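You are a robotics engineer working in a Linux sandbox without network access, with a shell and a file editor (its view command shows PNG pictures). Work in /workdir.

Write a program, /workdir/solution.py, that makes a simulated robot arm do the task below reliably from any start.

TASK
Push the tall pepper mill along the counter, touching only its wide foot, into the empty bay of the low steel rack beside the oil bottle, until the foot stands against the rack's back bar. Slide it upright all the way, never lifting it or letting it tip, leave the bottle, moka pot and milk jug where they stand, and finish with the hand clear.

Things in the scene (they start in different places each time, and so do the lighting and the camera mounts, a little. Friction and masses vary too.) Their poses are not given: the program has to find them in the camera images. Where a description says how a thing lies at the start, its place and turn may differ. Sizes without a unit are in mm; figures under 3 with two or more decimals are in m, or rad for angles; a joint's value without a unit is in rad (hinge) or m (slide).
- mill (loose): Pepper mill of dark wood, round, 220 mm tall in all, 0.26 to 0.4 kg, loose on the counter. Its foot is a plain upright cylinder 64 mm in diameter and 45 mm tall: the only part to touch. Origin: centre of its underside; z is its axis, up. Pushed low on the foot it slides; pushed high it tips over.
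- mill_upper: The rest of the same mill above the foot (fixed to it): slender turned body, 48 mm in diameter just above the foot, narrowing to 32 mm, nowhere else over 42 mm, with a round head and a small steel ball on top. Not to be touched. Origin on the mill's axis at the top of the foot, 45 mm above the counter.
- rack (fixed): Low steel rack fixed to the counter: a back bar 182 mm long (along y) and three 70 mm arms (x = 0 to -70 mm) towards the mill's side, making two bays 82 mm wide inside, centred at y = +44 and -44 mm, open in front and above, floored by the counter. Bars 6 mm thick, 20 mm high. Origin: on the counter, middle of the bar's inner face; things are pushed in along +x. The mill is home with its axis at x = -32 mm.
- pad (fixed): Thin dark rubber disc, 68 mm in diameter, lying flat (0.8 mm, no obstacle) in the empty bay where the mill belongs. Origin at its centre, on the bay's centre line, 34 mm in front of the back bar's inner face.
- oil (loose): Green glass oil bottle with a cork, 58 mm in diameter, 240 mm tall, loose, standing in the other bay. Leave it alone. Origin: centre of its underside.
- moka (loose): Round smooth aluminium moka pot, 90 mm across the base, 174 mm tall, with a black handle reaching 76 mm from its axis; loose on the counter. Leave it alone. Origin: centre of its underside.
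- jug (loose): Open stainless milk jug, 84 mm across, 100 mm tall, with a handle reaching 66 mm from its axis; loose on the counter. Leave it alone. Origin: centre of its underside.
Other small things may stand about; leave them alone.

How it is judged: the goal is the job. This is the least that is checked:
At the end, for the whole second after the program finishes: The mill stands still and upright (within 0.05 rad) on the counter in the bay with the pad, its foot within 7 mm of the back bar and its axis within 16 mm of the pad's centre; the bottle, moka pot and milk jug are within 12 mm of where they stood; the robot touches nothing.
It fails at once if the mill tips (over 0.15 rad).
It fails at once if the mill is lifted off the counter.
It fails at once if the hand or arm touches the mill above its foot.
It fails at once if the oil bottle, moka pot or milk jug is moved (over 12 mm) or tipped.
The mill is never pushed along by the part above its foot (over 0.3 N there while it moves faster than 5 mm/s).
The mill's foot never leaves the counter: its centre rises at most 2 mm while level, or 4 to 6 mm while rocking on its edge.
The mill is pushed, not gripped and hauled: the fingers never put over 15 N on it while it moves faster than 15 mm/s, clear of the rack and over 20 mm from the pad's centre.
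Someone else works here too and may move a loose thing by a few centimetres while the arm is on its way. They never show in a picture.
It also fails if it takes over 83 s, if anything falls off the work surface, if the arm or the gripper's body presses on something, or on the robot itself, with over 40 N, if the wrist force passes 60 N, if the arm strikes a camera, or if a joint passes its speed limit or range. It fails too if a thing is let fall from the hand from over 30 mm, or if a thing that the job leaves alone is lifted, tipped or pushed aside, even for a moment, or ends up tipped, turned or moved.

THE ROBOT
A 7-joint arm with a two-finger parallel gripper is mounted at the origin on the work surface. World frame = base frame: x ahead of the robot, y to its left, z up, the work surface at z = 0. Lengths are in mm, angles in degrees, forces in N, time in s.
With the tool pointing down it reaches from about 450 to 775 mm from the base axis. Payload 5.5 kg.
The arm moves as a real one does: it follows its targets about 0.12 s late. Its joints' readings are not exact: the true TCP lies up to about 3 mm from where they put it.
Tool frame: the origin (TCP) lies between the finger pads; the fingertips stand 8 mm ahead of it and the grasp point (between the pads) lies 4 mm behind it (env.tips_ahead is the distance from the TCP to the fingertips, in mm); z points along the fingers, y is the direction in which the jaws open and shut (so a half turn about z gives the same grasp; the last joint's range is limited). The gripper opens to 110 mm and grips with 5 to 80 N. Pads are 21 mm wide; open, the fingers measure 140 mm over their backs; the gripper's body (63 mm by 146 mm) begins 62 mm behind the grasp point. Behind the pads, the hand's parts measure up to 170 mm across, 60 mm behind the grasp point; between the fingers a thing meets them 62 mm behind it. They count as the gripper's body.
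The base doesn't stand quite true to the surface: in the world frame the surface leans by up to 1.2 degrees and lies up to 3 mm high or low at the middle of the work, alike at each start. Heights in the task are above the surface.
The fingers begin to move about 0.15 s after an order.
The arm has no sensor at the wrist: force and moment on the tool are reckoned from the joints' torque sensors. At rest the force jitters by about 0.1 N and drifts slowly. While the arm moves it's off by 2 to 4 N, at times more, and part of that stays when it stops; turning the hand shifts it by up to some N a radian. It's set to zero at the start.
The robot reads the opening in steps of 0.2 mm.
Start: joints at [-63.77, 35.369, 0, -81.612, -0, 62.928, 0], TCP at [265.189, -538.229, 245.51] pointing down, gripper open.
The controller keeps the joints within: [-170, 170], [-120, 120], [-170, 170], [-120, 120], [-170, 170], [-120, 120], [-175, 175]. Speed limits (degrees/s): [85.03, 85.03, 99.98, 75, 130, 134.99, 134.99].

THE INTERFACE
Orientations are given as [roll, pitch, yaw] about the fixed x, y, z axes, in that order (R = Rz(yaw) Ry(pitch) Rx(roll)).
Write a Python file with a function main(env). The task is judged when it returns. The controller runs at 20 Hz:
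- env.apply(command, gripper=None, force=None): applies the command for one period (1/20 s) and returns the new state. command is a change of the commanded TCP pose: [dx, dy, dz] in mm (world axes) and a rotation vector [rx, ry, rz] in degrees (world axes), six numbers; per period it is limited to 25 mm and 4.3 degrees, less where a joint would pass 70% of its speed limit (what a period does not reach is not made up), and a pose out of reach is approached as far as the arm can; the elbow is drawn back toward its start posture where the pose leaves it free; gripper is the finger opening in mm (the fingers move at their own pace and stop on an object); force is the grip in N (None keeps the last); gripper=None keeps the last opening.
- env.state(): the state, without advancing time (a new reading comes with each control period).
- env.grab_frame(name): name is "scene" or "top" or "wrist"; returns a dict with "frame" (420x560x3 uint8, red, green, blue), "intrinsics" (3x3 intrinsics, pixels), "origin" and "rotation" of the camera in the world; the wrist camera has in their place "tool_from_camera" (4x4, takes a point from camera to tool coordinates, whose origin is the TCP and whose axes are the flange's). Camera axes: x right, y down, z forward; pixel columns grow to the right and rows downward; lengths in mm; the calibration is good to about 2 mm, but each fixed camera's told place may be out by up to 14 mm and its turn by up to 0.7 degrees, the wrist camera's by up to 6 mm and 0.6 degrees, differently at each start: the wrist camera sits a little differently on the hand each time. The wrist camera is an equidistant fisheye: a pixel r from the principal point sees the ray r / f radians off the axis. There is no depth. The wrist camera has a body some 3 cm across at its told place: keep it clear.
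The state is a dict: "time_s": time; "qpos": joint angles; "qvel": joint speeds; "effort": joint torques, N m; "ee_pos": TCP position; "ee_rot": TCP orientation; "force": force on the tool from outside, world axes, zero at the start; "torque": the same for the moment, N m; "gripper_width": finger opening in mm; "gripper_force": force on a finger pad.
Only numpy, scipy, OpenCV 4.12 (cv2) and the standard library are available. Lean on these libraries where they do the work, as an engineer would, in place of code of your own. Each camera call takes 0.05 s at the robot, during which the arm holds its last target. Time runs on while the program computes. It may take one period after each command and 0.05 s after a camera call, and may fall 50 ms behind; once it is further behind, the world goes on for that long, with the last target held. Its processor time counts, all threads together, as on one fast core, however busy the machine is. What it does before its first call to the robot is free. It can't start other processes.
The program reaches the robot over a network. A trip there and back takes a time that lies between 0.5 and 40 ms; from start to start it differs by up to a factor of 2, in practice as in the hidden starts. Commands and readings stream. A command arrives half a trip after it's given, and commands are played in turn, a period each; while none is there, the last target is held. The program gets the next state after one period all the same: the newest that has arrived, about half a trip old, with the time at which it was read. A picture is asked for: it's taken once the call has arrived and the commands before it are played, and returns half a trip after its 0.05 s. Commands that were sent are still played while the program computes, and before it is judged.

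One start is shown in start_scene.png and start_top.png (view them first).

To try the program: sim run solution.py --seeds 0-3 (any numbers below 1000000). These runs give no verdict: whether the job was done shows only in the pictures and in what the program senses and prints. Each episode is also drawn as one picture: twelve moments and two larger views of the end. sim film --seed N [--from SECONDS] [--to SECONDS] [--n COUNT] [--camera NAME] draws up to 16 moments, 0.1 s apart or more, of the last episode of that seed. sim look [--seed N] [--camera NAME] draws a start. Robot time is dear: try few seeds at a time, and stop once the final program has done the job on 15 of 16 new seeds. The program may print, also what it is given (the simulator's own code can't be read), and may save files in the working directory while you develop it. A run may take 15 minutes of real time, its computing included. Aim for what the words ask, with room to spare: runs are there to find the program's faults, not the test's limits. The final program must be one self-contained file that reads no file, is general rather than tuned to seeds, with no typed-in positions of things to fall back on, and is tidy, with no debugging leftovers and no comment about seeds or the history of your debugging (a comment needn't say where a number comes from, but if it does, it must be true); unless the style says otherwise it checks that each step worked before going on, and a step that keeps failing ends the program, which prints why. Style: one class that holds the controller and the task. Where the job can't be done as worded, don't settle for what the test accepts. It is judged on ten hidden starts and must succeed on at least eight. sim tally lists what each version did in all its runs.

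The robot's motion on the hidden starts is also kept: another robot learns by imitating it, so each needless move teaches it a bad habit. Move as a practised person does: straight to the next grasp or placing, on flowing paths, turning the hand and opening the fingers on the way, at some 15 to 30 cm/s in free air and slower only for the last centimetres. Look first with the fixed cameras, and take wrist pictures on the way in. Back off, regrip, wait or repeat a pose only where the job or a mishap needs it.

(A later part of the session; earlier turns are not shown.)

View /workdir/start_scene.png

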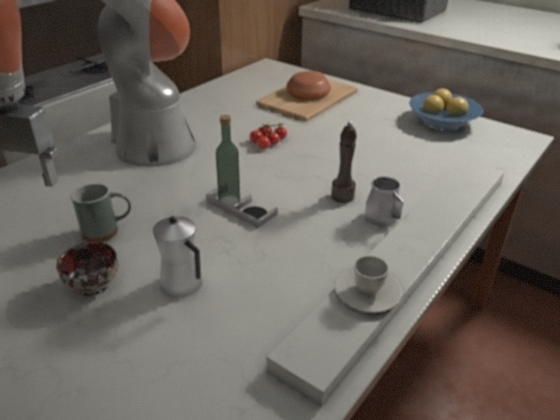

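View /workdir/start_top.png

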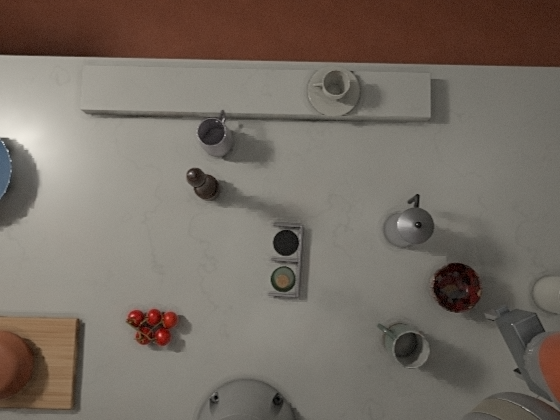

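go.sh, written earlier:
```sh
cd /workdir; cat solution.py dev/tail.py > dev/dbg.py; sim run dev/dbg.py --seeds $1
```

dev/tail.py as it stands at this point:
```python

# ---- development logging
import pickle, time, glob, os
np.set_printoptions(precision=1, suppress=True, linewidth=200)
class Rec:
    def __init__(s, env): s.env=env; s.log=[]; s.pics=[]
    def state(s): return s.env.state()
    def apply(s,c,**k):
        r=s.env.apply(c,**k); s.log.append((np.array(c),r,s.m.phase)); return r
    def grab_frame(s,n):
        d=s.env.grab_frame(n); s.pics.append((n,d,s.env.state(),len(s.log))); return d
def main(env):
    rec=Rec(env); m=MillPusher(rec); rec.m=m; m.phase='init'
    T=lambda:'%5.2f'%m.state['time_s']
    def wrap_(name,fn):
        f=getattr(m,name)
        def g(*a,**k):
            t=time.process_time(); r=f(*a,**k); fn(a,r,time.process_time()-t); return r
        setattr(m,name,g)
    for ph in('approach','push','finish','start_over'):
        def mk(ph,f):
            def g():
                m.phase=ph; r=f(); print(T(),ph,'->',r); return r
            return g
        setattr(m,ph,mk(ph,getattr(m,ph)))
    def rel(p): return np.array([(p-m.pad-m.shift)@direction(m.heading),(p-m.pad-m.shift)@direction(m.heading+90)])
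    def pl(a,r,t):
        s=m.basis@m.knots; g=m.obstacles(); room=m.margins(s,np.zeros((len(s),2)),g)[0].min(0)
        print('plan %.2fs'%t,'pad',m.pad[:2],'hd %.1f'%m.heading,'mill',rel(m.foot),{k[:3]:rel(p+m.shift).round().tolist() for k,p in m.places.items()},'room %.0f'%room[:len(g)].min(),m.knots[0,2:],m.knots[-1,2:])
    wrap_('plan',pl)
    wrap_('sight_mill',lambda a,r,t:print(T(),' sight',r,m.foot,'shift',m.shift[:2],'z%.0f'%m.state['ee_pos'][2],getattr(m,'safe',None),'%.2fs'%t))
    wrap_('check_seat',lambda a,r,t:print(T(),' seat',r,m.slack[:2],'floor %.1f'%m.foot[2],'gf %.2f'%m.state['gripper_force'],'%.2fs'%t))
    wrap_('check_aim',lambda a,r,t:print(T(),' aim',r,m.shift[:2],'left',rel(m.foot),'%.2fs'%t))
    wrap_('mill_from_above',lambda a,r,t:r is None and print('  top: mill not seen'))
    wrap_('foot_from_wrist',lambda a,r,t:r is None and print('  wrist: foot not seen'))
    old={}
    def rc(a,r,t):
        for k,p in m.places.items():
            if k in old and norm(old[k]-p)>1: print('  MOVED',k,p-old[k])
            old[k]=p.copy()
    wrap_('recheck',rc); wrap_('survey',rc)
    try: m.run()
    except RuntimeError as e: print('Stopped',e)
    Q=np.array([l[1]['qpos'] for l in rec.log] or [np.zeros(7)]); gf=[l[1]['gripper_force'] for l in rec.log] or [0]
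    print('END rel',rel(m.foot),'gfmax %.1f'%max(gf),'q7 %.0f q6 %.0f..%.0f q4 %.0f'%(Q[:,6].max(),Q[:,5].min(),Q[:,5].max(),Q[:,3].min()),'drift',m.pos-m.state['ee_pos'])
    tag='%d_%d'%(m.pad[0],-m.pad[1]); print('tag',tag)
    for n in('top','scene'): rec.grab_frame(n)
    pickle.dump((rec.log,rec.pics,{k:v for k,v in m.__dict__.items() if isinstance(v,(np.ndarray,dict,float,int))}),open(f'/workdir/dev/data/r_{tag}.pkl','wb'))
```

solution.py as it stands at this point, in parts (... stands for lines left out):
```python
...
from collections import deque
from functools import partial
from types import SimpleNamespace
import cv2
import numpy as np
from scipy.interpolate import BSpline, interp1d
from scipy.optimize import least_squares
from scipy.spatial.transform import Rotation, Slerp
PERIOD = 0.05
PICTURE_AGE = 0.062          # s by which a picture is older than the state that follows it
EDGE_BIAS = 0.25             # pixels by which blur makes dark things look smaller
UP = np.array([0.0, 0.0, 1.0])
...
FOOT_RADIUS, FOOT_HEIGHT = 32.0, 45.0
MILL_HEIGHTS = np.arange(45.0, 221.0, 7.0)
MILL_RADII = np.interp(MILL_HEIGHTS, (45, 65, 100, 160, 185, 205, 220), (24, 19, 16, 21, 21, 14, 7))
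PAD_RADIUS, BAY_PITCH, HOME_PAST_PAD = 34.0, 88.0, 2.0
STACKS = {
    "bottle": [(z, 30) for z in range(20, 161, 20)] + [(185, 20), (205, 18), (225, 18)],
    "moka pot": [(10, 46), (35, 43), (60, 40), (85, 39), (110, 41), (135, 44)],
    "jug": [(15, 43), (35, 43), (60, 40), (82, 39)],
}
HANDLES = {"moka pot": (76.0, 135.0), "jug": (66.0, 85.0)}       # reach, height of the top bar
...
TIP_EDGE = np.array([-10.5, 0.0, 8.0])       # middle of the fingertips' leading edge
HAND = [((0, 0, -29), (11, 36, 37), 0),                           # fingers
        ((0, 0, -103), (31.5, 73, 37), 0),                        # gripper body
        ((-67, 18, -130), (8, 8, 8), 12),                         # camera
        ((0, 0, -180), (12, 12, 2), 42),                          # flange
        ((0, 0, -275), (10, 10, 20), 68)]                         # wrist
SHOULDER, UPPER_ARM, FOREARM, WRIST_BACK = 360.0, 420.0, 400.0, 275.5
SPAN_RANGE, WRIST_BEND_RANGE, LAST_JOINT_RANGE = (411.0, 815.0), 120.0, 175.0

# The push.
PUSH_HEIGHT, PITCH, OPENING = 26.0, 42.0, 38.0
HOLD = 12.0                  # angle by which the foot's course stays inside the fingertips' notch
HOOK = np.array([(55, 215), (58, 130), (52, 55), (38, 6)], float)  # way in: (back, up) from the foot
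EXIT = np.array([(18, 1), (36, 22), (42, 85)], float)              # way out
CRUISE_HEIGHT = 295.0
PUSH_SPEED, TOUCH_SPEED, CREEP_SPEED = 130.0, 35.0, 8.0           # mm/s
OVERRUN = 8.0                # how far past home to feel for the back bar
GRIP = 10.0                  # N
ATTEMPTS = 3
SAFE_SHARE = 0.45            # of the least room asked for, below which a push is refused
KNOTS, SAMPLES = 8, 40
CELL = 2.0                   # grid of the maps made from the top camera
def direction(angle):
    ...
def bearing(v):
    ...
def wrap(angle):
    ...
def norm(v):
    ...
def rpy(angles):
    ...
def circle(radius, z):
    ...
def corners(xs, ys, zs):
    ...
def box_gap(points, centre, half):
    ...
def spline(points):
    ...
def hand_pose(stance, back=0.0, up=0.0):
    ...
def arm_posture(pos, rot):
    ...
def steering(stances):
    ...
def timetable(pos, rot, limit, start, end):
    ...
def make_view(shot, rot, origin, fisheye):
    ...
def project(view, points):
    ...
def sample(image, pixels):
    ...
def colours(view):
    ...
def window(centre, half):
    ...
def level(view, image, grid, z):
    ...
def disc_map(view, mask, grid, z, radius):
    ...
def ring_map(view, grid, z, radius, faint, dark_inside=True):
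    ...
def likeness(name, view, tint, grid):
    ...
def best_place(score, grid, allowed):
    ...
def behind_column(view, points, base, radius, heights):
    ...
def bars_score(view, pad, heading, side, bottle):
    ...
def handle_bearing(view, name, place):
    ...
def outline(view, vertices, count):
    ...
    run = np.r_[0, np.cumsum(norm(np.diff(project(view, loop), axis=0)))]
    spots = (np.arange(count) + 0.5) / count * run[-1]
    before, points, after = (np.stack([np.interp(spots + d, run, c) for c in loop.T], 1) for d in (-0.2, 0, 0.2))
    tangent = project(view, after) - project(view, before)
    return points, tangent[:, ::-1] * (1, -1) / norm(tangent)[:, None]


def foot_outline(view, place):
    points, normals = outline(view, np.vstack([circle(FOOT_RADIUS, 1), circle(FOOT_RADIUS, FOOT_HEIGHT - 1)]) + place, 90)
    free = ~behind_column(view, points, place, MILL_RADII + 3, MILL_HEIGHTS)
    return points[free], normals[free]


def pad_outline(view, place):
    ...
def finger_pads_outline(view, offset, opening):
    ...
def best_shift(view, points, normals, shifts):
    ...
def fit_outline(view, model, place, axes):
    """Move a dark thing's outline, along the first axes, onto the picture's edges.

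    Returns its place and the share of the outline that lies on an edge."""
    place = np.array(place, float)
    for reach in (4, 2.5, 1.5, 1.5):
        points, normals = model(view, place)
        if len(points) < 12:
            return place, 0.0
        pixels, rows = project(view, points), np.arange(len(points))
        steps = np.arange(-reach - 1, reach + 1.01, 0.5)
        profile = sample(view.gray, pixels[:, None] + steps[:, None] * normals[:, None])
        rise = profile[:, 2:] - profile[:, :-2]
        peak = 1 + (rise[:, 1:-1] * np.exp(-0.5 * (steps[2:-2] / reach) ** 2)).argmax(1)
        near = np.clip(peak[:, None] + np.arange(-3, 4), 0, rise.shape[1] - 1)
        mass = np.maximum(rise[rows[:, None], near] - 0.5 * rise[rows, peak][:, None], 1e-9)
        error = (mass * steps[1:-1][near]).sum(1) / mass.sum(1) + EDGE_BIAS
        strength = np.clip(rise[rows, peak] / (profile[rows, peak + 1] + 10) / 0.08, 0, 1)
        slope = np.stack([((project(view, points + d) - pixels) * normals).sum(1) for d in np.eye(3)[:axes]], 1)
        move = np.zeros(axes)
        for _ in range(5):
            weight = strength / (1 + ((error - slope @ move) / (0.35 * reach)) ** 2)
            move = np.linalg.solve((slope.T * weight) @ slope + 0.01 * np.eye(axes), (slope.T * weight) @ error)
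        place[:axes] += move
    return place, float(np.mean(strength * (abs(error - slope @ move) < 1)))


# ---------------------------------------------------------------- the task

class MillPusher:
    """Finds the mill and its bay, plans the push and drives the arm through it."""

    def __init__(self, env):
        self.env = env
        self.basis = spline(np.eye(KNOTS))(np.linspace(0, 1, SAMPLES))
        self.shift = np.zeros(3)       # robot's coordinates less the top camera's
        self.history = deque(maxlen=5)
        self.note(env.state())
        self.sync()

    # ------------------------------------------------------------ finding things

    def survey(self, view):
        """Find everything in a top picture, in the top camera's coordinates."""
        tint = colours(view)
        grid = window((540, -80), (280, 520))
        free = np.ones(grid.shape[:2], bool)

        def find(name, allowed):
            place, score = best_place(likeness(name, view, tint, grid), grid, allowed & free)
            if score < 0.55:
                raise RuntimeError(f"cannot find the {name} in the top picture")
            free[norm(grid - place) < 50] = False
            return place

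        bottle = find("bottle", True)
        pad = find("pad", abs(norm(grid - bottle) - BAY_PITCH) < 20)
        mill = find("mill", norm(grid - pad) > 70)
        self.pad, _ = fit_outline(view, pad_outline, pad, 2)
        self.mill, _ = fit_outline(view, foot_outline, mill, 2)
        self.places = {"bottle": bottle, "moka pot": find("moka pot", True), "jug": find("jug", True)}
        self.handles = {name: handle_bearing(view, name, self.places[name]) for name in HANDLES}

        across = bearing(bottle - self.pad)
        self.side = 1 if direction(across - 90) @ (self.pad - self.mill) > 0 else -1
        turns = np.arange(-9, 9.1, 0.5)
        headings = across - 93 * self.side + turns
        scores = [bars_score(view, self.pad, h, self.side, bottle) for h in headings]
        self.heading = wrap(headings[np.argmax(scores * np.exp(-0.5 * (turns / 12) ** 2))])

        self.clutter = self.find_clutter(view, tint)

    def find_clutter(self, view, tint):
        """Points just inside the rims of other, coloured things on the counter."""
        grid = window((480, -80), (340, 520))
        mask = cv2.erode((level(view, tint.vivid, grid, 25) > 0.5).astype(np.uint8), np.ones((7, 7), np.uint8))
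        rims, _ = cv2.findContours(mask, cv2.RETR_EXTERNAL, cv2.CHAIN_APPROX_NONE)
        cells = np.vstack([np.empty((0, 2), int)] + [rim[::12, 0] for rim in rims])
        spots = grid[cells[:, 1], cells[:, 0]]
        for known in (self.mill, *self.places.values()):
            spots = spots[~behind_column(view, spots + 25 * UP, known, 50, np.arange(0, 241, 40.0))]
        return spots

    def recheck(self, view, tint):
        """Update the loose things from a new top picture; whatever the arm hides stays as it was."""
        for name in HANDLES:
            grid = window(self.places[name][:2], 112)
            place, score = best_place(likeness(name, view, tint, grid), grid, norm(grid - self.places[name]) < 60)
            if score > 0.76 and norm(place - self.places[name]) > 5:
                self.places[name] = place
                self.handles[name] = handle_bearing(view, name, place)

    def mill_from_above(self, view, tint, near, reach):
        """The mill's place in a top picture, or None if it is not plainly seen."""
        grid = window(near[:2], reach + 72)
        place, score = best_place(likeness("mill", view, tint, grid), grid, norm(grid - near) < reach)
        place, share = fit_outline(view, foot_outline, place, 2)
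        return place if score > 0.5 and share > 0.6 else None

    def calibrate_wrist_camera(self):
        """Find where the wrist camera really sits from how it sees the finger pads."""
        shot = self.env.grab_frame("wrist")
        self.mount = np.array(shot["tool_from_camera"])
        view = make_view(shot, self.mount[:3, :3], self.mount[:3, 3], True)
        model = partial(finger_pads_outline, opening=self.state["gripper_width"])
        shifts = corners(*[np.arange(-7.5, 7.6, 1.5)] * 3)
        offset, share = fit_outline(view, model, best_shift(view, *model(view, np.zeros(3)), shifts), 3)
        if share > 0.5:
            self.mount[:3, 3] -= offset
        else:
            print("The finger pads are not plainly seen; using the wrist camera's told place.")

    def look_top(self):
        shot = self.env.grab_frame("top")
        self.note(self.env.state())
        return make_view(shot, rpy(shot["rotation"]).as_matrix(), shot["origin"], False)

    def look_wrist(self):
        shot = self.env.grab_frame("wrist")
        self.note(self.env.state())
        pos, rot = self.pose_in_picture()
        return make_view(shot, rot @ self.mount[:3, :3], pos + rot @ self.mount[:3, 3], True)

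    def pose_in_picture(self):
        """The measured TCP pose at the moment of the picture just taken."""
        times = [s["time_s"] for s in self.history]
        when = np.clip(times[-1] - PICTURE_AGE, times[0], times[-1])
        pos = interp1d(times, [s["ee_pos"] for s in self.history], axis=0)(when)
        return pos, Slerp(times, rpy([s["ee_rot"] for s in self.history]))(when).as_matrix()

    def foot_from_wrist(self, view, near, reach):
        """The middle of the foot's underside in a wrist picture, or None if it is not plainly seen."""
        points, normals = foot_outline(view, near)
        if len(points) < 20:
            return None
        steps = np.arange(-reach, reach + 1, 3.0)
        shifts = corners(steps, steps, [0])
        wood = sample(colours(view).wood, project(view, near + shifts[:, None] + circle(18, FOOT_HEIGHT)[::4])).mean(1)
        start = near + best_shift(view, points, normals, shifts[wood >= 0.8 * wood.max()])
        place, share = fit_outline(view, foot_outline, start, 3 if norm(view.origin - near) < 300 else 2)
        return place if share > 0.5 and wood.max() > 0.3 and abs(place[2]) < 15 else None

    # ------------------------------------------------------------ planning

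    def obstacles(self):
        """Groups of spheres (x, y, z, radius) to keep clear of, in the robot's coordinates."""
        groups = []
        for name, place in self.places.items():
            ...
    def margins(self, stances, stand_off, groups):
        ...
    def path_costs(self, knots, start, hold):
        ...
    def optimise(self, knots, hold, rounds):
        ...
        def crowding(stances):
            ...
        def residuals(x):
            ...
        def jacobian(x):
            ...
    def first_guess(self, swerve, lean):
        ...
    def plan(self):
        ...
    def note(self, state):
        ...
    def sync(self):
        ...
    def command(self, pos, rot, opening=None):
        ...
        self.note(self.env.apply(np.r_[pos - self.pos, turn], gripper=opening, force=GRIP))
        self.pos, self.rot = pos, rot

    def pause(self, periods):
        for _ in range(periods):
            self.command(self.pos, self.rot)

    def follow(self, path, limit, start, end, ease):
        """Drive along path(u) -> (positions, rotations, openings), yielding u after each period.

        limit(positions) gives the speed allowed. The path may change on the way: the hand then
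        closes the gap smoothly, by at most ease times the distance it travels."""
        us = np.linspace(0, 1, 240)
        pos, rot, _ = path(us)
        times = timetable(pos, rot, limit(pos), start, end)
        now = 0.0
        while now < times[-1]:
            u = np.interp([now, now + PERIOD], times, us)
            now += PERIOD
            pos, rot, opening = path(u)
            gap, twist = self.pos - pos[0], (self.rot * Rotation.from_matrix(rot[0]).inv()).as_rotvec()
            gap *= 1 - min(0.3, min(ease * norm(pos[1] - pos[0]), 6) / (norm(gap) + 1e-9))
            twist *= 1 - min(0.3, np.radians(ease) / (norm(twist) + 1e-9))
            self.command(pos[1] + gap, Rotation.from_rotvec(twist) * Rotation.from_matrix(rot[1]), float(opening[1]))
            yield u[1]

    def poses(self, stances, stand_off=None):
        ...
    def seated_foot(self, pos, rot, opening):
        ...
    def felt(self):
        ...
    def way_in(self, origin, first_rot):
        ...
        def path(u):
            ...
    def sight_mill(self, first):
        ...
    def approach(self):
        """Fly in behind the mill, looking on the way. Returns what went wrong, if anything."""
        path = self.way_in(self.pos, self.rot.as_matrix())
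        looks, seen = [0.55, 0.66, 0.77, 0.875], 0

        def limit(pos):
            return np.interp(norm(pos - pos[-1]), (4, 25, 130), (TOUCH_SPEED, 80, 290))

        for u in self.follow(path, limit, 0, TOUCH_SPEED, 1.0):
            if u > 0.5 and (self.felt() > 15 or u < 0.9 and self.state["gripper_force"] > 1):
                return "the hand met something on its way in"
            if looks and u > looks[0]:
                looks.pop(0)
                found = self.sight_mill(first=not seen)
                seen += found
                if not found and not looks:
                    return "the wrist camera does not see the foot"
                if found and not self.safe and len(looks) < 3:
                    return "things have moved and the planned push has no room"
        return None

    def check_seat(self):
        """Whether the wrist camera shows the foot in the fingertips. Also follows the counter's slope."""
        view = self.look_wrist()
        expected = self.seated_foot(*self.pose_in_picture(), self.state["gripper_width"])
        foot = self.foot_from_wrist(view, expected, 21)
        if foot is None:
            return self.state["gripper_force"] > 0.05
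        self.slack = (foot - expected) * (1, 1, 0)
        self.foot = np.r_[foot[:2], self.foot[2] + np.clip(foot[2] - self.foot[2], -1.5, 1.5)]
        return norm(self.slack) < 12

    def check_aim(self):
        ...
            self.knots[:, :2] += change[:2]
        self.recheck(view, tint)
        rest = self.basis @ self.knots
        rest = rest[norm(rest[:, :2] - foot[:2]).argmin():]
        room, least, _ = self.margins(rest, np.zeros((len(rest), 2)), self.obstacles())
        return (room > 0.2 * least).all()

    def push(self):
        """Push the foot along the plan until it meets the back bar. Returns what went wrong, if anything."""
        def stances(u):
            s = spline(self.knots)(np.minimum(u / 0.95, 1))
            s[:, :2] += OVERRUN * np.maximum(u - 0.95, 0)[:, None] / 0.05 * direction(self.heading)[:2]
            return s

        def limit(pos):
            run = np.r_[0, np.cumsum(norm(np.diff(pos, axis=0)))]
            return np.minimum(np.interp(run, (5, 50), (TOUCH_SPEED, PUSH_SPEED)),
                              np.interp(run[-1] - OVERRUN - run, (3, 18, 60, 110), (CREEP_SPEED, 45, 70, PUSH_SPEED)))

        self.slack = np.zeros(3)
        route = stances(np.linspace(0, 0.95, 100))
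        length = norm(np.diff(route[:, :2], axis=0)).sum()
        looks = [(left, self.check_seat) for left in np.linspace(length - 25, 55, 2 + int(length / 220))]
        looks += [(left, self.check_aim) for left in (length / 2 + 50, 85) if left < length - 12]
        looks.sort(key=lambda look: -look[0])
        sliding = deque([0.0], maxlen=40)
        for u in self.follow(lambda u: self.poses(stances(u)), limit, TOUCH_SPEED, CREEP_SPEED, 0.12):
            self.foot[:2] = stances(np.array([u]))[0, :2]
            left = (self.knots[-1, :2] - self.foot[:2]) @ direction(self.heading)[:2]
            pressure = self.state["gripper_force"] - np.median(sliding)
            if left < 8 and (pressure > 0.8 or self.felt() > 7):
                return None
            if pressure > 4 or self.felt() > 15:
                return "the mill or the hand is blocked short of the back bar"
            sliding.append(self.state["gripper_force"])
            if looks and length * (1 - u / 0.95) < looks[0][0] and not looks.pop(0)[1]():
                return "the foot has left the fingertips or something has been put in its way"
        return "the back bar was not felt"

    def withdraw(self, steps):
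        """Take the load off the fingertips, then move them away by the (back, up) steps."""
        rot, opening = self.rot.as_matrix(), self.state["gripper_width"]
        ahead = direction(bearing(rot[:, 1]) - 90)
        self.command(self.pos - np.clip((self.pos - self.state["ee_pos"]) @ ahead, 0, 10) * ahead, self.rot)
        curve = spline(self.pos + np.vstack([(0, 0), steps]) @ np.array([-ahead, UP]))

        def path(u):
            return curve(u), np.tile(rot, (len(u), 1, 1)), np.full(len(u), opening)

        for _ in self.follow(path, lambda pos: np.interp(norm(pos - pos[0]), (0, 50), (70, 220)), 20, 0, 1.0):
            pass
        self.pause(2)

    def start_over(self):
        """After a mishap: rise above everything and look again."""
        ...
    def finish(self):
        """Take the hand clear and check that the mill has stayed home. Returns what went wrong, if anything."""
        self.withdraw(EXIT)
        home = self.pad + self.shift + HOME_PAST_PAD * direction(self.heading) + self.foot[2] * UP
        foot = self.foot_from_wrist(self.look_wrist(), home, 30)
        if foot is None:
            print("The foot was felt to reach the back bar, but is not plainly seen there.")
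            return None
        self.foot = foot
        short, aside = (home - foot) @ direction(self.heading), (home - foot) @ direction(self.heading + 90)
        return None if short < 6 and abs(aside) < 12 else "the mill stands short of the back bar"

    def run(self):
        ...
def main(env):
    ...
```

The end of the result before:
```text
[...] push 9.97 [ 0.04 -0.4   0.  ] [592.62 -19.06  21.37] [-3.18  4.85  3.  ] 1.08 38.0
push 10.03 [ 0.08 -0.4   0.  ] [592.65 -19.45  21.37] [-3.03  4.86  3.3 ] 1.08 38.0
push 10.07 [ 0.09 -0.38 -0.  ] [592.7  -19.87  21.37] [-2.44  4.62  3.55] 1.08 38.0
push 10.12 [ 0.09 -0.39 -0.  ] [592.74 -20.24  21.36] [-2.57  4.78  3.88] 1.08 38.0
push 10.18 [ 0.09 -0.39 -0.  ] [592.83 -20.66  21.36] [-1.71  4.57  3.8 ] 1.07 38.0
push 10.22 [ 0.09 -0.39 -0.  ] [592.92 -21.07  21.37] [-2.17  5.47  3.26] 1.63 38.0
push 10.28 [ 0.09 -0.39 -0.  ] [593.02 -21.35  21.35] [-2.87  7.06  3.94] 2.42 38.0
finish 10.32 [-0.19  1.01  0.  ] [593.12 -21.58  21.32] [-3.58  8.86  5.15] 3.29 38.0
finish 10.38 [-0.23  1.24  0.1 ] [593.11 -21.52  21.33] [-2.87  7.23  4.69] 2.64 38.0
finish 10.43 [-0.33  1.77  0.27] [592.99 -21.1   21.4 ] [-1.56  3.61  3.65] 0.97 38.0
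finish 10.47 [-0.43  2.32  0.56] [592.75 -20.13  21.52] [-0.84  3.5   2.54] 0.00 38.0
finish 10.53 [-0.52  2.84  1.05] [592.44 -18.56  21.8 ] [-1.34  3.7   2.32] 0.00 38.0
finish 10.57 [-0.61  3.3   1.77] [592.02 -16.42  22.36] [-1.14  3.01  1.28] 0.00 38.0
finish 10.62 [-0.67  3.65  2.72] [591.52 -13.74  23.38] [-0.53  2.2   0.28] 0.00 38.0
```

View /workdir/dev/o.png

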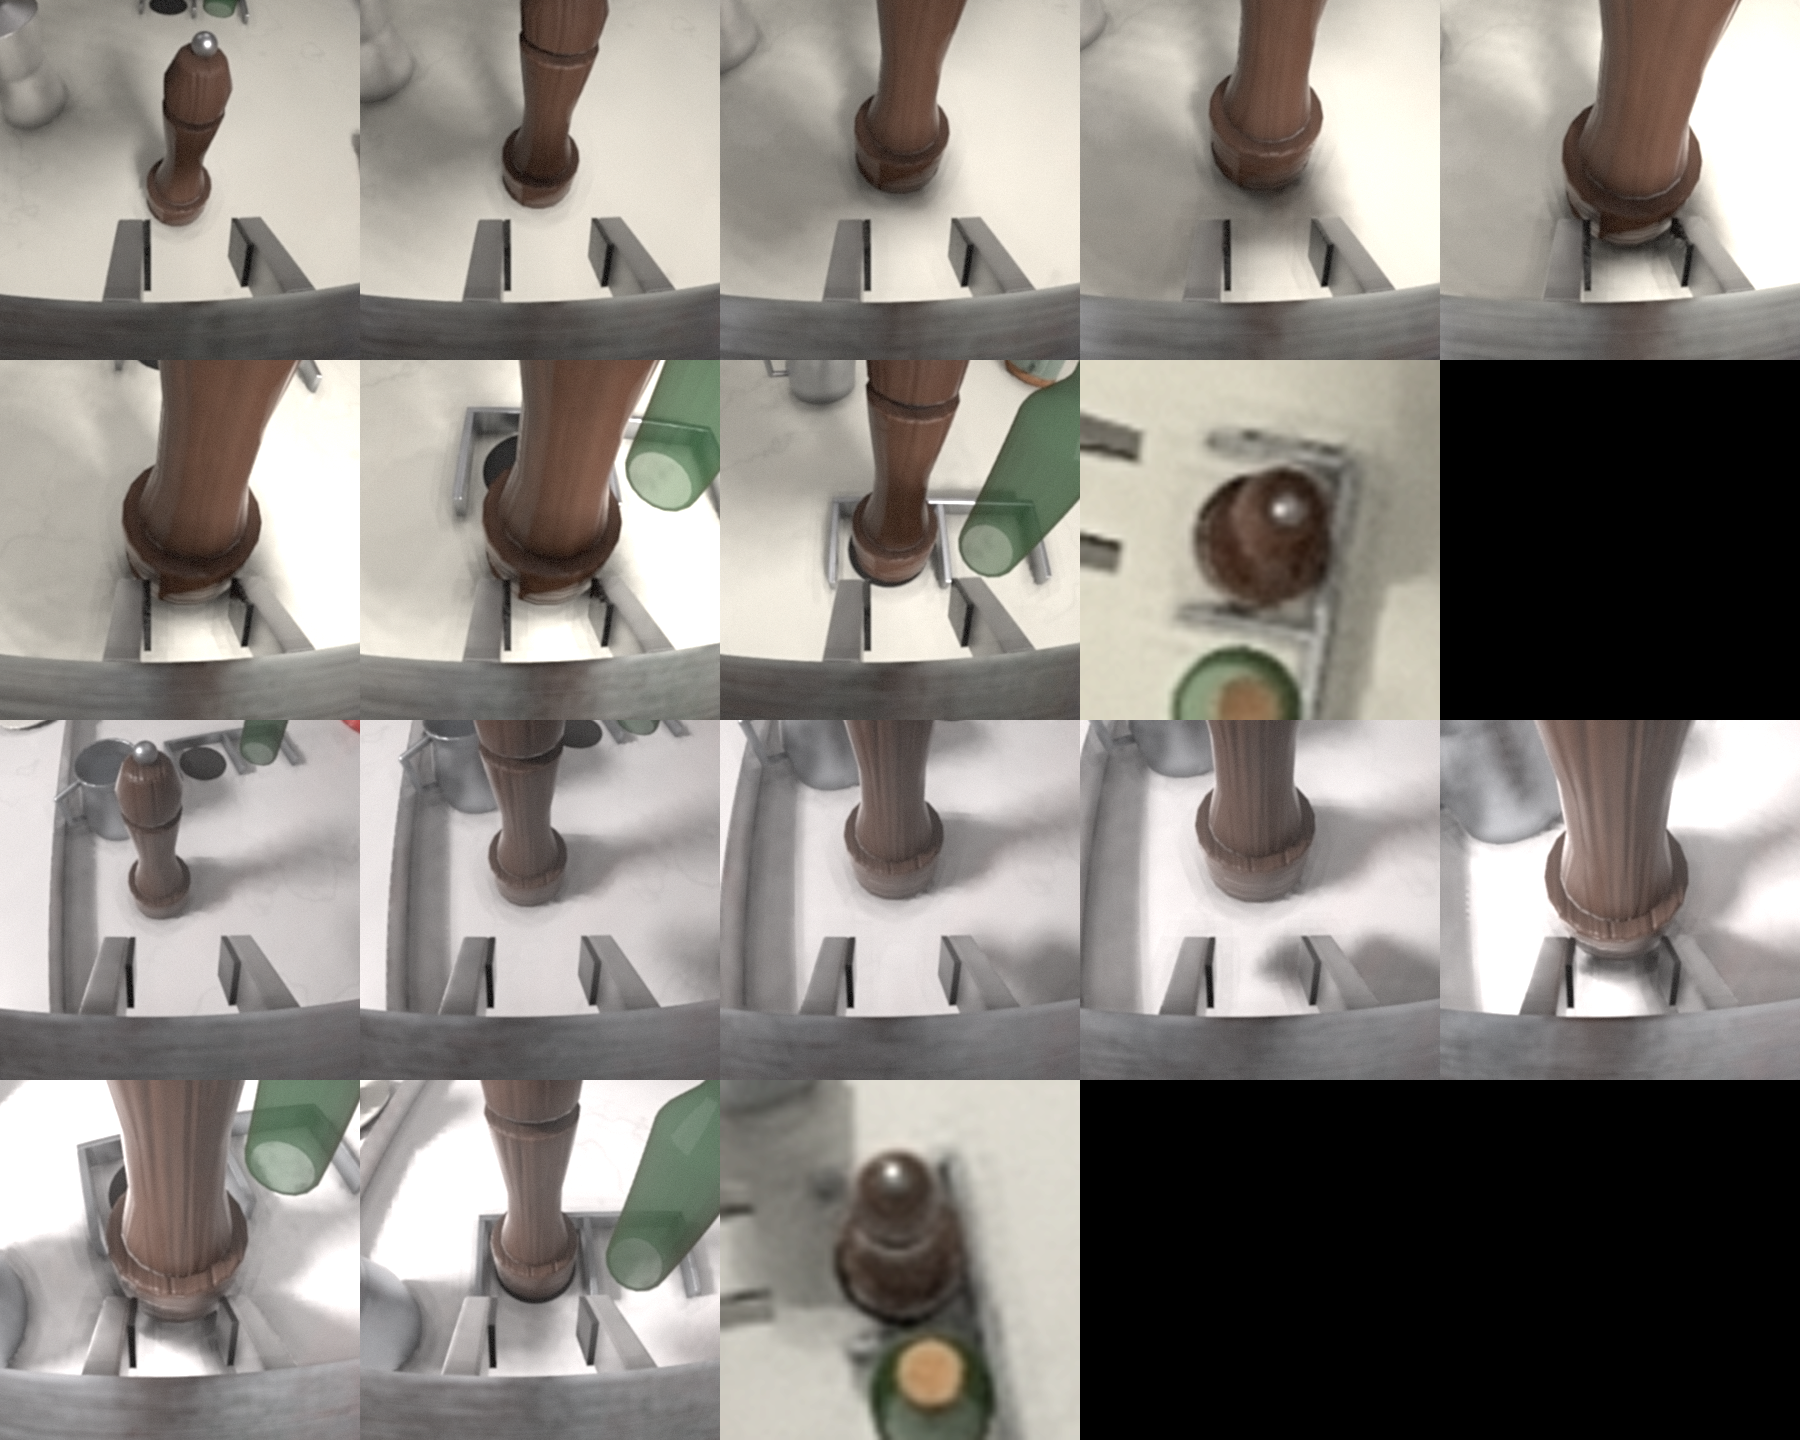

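```bash
cd /workdir; python3 - <<'E'
s=open('solution.py').read()
def rep(a,b):
    global s
    assert s.count(a)==1,a
    s=s.replace(a,b)
rep('''def foot_outline(view, place):
''','''def foot_outline(view, place, above=0.0):
    """The foot's outline where it is free of the mill's body, from a height up."""
''')
rep("    return points[free], normals[free]","    free &= points[:, 2] > place[2] + above\n    return points[free], normals[free]")
a=s.index("    def foot_from_wrist"); b=s.index("    # ------------------------------------------------------------ planning")
s=s[:a]+'''    def foot_from_wrist(self, view, near, reach, above=0.0, axes=3):
        """The middle of the foot's underside in a wrist picture, or None if it is not plainly seen."""
        model = partial(foot_outline, above=above)
        points, normals = model(view, near)
        steps = np.arange(-reach, reach + 1, 3.0)
        shifts = corners(steps, steps, [0])
        wood = sample(colours(view).wood, project(view, near + shifts[:, None] + circle(18, FOOT_HEIGHT)[::4])).mean(1)
        if len(points) < 12 or wood.max() < 0.3:
            return None
        start = near + best_shift(view, points, normals, shifts[wood >= 0.8 * wood.max()])
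        place, share = fit_outline(view, model, start, axes if norm(view.origin - near) < 280 else 2)
        return place if share > 0.45 and abs(place[2]) < 15 else None

'''+s[b:]
rep("self.foot_from_wrist(self.look_wrist(), home, 30)","self.foot_from_wrist(self.look_wrist(), home, 30, above=15, axes=2)")
rep('''    def follow(self, path, limit, start, end, ease):''','''    def follow(self, path, limit, start, end, pushing=False):''')
rep('''        limit(positions) gives the speed allowed. The path may change on the way: the hand then
        closes the gap smoothly, by at most ease times the distance it travels."""''','''        limit(positions) gives the speed allowed. The path may change on the way. A pushing hand
        then edges over to it as it goes; a free hand slows down until it is back on it."""''')
a=s.index("        now = 0.0\n"); b=s.index("            self.command(pos[1] + gap")
s=s[:a]+'''        now, pace = 0.0, 1.0
        while now < times[-1]:
            here = path(np.interp([now], times, us))
            gap, twist = self.pos - here[0][0], (self.rot * Rotation.from_matrix(here[1][0]).inv()).as_rotvec()
            if not pushing:
                catch_up = 0.08 * (norm(gap) + 100 * norm(twist)) / 3
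                pace += 0.6 * (np.clip((times[-1] - now + 0.1) / (catch_up + 0.1), 0.1, 1) - pace)
            now += pace * PERIOD
            u = np.interp([now], times, us)
            pos, rot, opening = (part[0] for part in path(u))
            gap *= 1 - min(0.3, (0.12 * norm(pos - here[0][0]) if pushing else 5) / (norm(gap) + 1e-9))
            twist *= 1 - min(0.3, np.radians(1.2) / (norm(twist) + 1e-9))
'''+s[b:]
rep("self.command(pos[1] + gap, Rotation.from_rotvec(twist) * Rotation.from_matrix(rot[1]), float(opening[1]))\n            yield u[1]","self.command(pos + gap, Rotation.from_rotvec(twist) * Rotation.from_matrix(rot), float(opening))\n            yield u[0]")
rep("TOUCH_SPEED, 1.0):","TOUCH_SPEED):"); rep("20, 0, 1.0):","20, 0):"); rep("CREEP_SPEED, 0.12):","CREEP_SPEED, pushing=True):")
rep("[0.55, 0.66, 0.77, 0.875]","[0.48, 0.7, 0.9]")
rep("len(looks) < 3","len(looks) < 2")
rep("if u > 0.5 and (","if u > 0.45 and (")
rep('''        self.foot = np.r_[foot[:2], self.foot[2] + np.clip(foot[2] - self.foot[2], -1.5, 1.5)]
''','''        self.foot[:2], self.counter = foot[:2], self.counter + np.clip(foot[2] - self.counter, -3, 3)
''')
rep("Also follows the counter's slope.","Also measures the counter's height.")
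rep("self.slack = np.zeros(3)\n","self.slack, self.counter = np.zeros(3), self.foot[2]\n")
rep('''            sliding.append(self.state["gripper_force"])
''','''            sliding.append(self.state["gripper_force"])
            if left > 25:
                self.follow_counter()
''')
rep('''    def push(self):''','''    def follow_counter(self):
        """Keep the fingertips' height over the sloping counter, but never bear down on the foot."""
        load = self.state["gripper_force"]
        self.foot[2] += np.clip(self.counter - self.foot[2], 0.1 * np.clip((load - 0.6) / 0.3, -1, 1), 0.15)

    def push(self):''')
rep("130.0, 35.0, 8.0","150.0, 35.0, 8.0")
open('solution.py','w').write(s)
E
sed -i "s/'floor %.1f'%m.foot\[2\]/'floor %.1f %.1f'%(m.foot[2],m.counter)/" dev/tail.py; sh dev/go.sh 2-5
```

```text
seed 2: ran (18.76 s, 2.02 s of it while the program computed)
  peaks (forces smoothed over 0.04 s; joint_speed as a share of its limit): {'wrist_N': 55.53, 'joint_speed': 0.64}; upsets: ['mill was moved 19 mm at 4.1 s']
  printed:
    plan 0.44s pad [ 621.3 -103.7] hd -99.2 mill [-154.7 -176.1] {'bot': [-5.0, -89.0], 'mok': [-163.0, 71.0], 'jug': [257.0, -34.0]} room 8 [ 29.6 -60.5  43.7  -8.3  37.9] [ 29.6 -80.1  51.8  -8.4  27.2]
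     3.80  sight True [459.8  71.4   0. ] shift [-12.7  -6.1] z216 True 0.13s
     4.42  sight True [476.2  61.2   0. ] shift [-13.4  -6.8] z98 True 0.13s
     5.08  sight True [476.   60.8  -2.8] shift [-13.6  -7.2] z35 True 0.05s
     5.58 approach -> None
      wrist: foot not seen
     6.09  seat True [0. 0.] floor -2.8 -2.8 gf 0.27 0.01s
     6.50  aim True [-13.8  -5.3] left [-116.2  -99.6] 0.03s
     6.76  seat True [-0.1 -0.9] floor -2.8 -3.6 gf 0.43 0.02s
     7.12  aim True [-14.6  -5. ] left [-83.7 -33.7] 0.05s
      wrist: foot not seen
     7.47  seat True [-0.1 -0.9] floor -2.9 -3.6 gf 0.48 0.03s
     7.62 push -> the mill or the hand is blocked short of the back bar
    Mishap: the mill or the hand is blocked short of the back bar.
     9.78 start_over -> None
    plan 1.16s pad [ 621.3 -103.7] hd -99.2 mill [-66.6 -23.8] {'bot': [-5.0, -89.0], 'mok': [-163.0, 71.0], 'jug': [257.0, -34.0]} room 8 [ 31.3 -55.3  43.  -11.3  42.3] [ 31.3 -80.6  51.4 -11.5  28.4]
      wrist: foot not seen
    11.32  sight False [593.9 -39.1  -2.8] shift [-14.6  -5. ] z220 True 0.02s
    11.89  sight True [592.7 -38.2  -2.8] shift [-16.9  -4.4] z91 True 0.15s
    12.53  sight True [592.4 -38.4  -4.7] shift [-17.2  -4.6] z35 True 0.05s
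    13.03 approach -> None
      wrist: foot not seen
    13.63  seat True [0. 0.] floor -4.2 -4.7 gf 1.26 0.03s
      wrist: foot not seen
    13.74  seat True [0. 0.] floor -4.2 -4.7 gf 0.87 0.03s
    14.59 push -> the mill or the hand is blocked short of the back bar
    Mishap: the mill or the hand is blocked short of the back bar.
    16.75 start_over -> None
    Stopped the hand has no room to push the mill into the bay without touching something
    END rel [-18.2   1.5] gfmax 25.7 q7 175 q6 1..64 q4 -116 drift [ 0.  0. -0.]
    tag 621_103
seed 3: ran (15.88 s, 0.28 s of it while the program computed)
  peaks (forces smoothed over 0.04 s; joint_speed as a share of its limit): {'wrist_N': 35.22, 'joint_speed': 0.51}; upsets: ['mill was moved 25 mm at 3.1 s']
  printed:
    plan 0.04s pad [588.4 -91.4] hd -87.9 mill [-224.8   17.8] {'bot': [-5.0, -90.0], 'mok': [313.0, 10.0], 'jug': [-194.0, 141.0]} room 27 [ 26.  -94.5  42.2  -0.9  38. ] [ 26.  -88.9  42.4  -0.9  38. ]
      top: mill not seen
     4.02  sight True [556.  100.7   0. ] shift [0. 0.] z205 False 0.10s
      wrist: foot not seen
     4.53  sight False [556.  100.7   0. ] shift [0. 0.] z102 False 0.04s
     4.73 approach -> the hand met something on its way in
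    Mishap: the hand met something on its way in.
     6.74 start_over -> None
    plan 0.02s pad [588.4 -91.4] hd -87.9 mill [-242.2    7.2] {'bot': [-5.0, -90.0], 'mok': [313.0, 10.0], 'jug': [-194.0, 141.0]} room 27 [ 26.  -91.   42.   -0.1  38. ] [ 26.  -89.   42.2  -0.1  38. ]
     7.67  sight True [583.6 152.6   0. ] shift [-3.2  1.8] z201 True 0.14s
     8.18  sight True [582.5 152.    0. ] shift [-4.3  1.2] z103 True 0.03s
     8.80  sight True [581.7 152.4  -1.6] shift [-5.1  1.6] z32 True 0.04s
     9.30 approach -> None
      wrist: foot not seen
     9.87  seat True [0. 0.] floor -1.6 -1.6 gf 0.20 0.02s
    10.33  aim True [-5.2  4.6] left [-161.1    2.3] 0.05s
      wrist: foot not seen
    10.60  seat True [0. 0.] floor -1.6 -1.6 gf 0.18 0.01s
    11.07  aim True [-4.7  7.2] left [-77.   -0.5] 0.05s
    11.48  seat True [-0.4 -0.8] floor -1.6 -3.9 gf 0.23 0.02s
    13.28 push -> None
    14.45 finish -> None
    The mill stands in its bay, against the back bar.
    END rel [-0.8  1. ] gfmax 46.2 q7 134 q6 49..103 q4 -90 drift [-0.1  0.   0.2]
    tag 588_91
seed 4: ran (14.27 s, 0.39 s of it while the program computed)
  peaks (forces smoothed over 0.04 s; joint_speed as a share of its limit): {'wrist_N': 4.73, 'joint_speed': 0.5}
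  printed:
    plan 0.08s pad [ 587.9 -237.2] hd -100.1 mill [-427.6 -171.7] {'bot': [-6.0, -90.0], 'mok': [-282.0, 72.0], 'jug': [140.0, 39.0]} room 15 [ 25.8 -73.1  42.2  -3.1  38. ] [ 25.8 -94.7  40.4  -3.1  36.8]
     4.14  sight True [498.7 205.3   0. ] shift [7.9 3.4] z210 True 0.19s
     4.74  sight True [498.5 203.9   0. ] shift [7.8 2.1] z100 True 0.05s
     5.30  sight True [498.1 203.7  -1.3] shift [7.4 1.9] z34 True 0.05s
     5.85 approach -> None
      wrist: foot not seen
     6.47  seat True [0. 0.] floor -1.3 -1.3 gf 0.16 0.03s
     7.43  seat True [ 0.1 -0.2] floor -1.3 -3.1 gf 0.16 0.02s
     7.64  aim True [ 4.9 -2.2] left [-257.5  -85.4] 0.05s
     8.40  seat True [-0.   0.1] floor -2.3 -3.9 gf 0.32 0.04s
     9.12  aim True [ 6.2 -1.4] left [-73.4 -10.6] 0.06s
      wrist: foot not seen
     9.53  seat True [-0.   0.1] floor -2.9 -3.9 gf 0.51 0.02s
    11.68 push -> None
    12.84 finish -> None
    The mill stands in its bay, against the back bar.
    END rel [1.8 0.9] gfmax 2.8 q7 144 q6 35..81 q4 -101 drift [-0.1  0.   0.3]
    tag 587_237
seed 5: ran (13.5 s, 0.23 s of it while the program computed)
  peaks (forces smoothed over 0.04 s; joint_speed as a share of its limit): {'wrist_N': 5.54, 'joint_speed': 0.5}
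  printed:
    plan 0.05s pad [ 506.2 -151.9] hd -96.3 mill [-382.7  -84.4] {'bot': [-5.0, 84.0], 'mok': [186.0, -4.0], 'jug': [-290.0, 171.0]} room 25 [ 26.  -81.   42.   -0.2  38. ] [ 26.  -90.6  42.   -0.2  37.5]
     4.18  sight True [464.5 238.5   0. ] shift [0.4 1.5] z205 True 0.10s
     4.70  sight True [463.2 238.4   0. ] shift [-0.9  1.3] z96 True 0.05s
     5.27  sight True [462.7 238.8  -0.5] shift [-1.4  1.8] z33 True 0.05s
     5.77 approach -> None
     6.33  seat True [-0.6 -0.5] floor -0.5 -1.1 gf 0.21 0.01s
     7.30  aim True [-2.1 -2.3] left [-238.5  -43.1] 0.05s
     7.57  seat True [-0.6 -0.3] floor -1.1 -2.1 gf 0.16 0.02s
     8.53  aim True [ 0.3 -1.5] left [-78.  -10.1] 0.05s
     8.95  seat True [-0.7 -0.3] floor -2.1 -2.8 gf 0.26 0.02s
    10.90 push -> None
      wrist: foot not seen
    The foot was felt to reach the back bar, but is not plainly seen there.
    12.07 finish -> None
    The mill stands in its bay, against the back bar.
    END rel [ 4.  -0.1] gfmax 2.3 q7 146 q6 37..90 q4 -101 drift [-0.1  0.1  0.3]
    tag 506_151
seed 2 drawn, picture: /workdir/pics/film_19_2.png
seed 3 drawn, picture: /workdir/pics/film_19_3.png
seed 4 drawn, picture: /workdir/pics/film_19_4.png
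seed 5 drawn, picture: /workdir/pics/film_19_5.png
4 run
```

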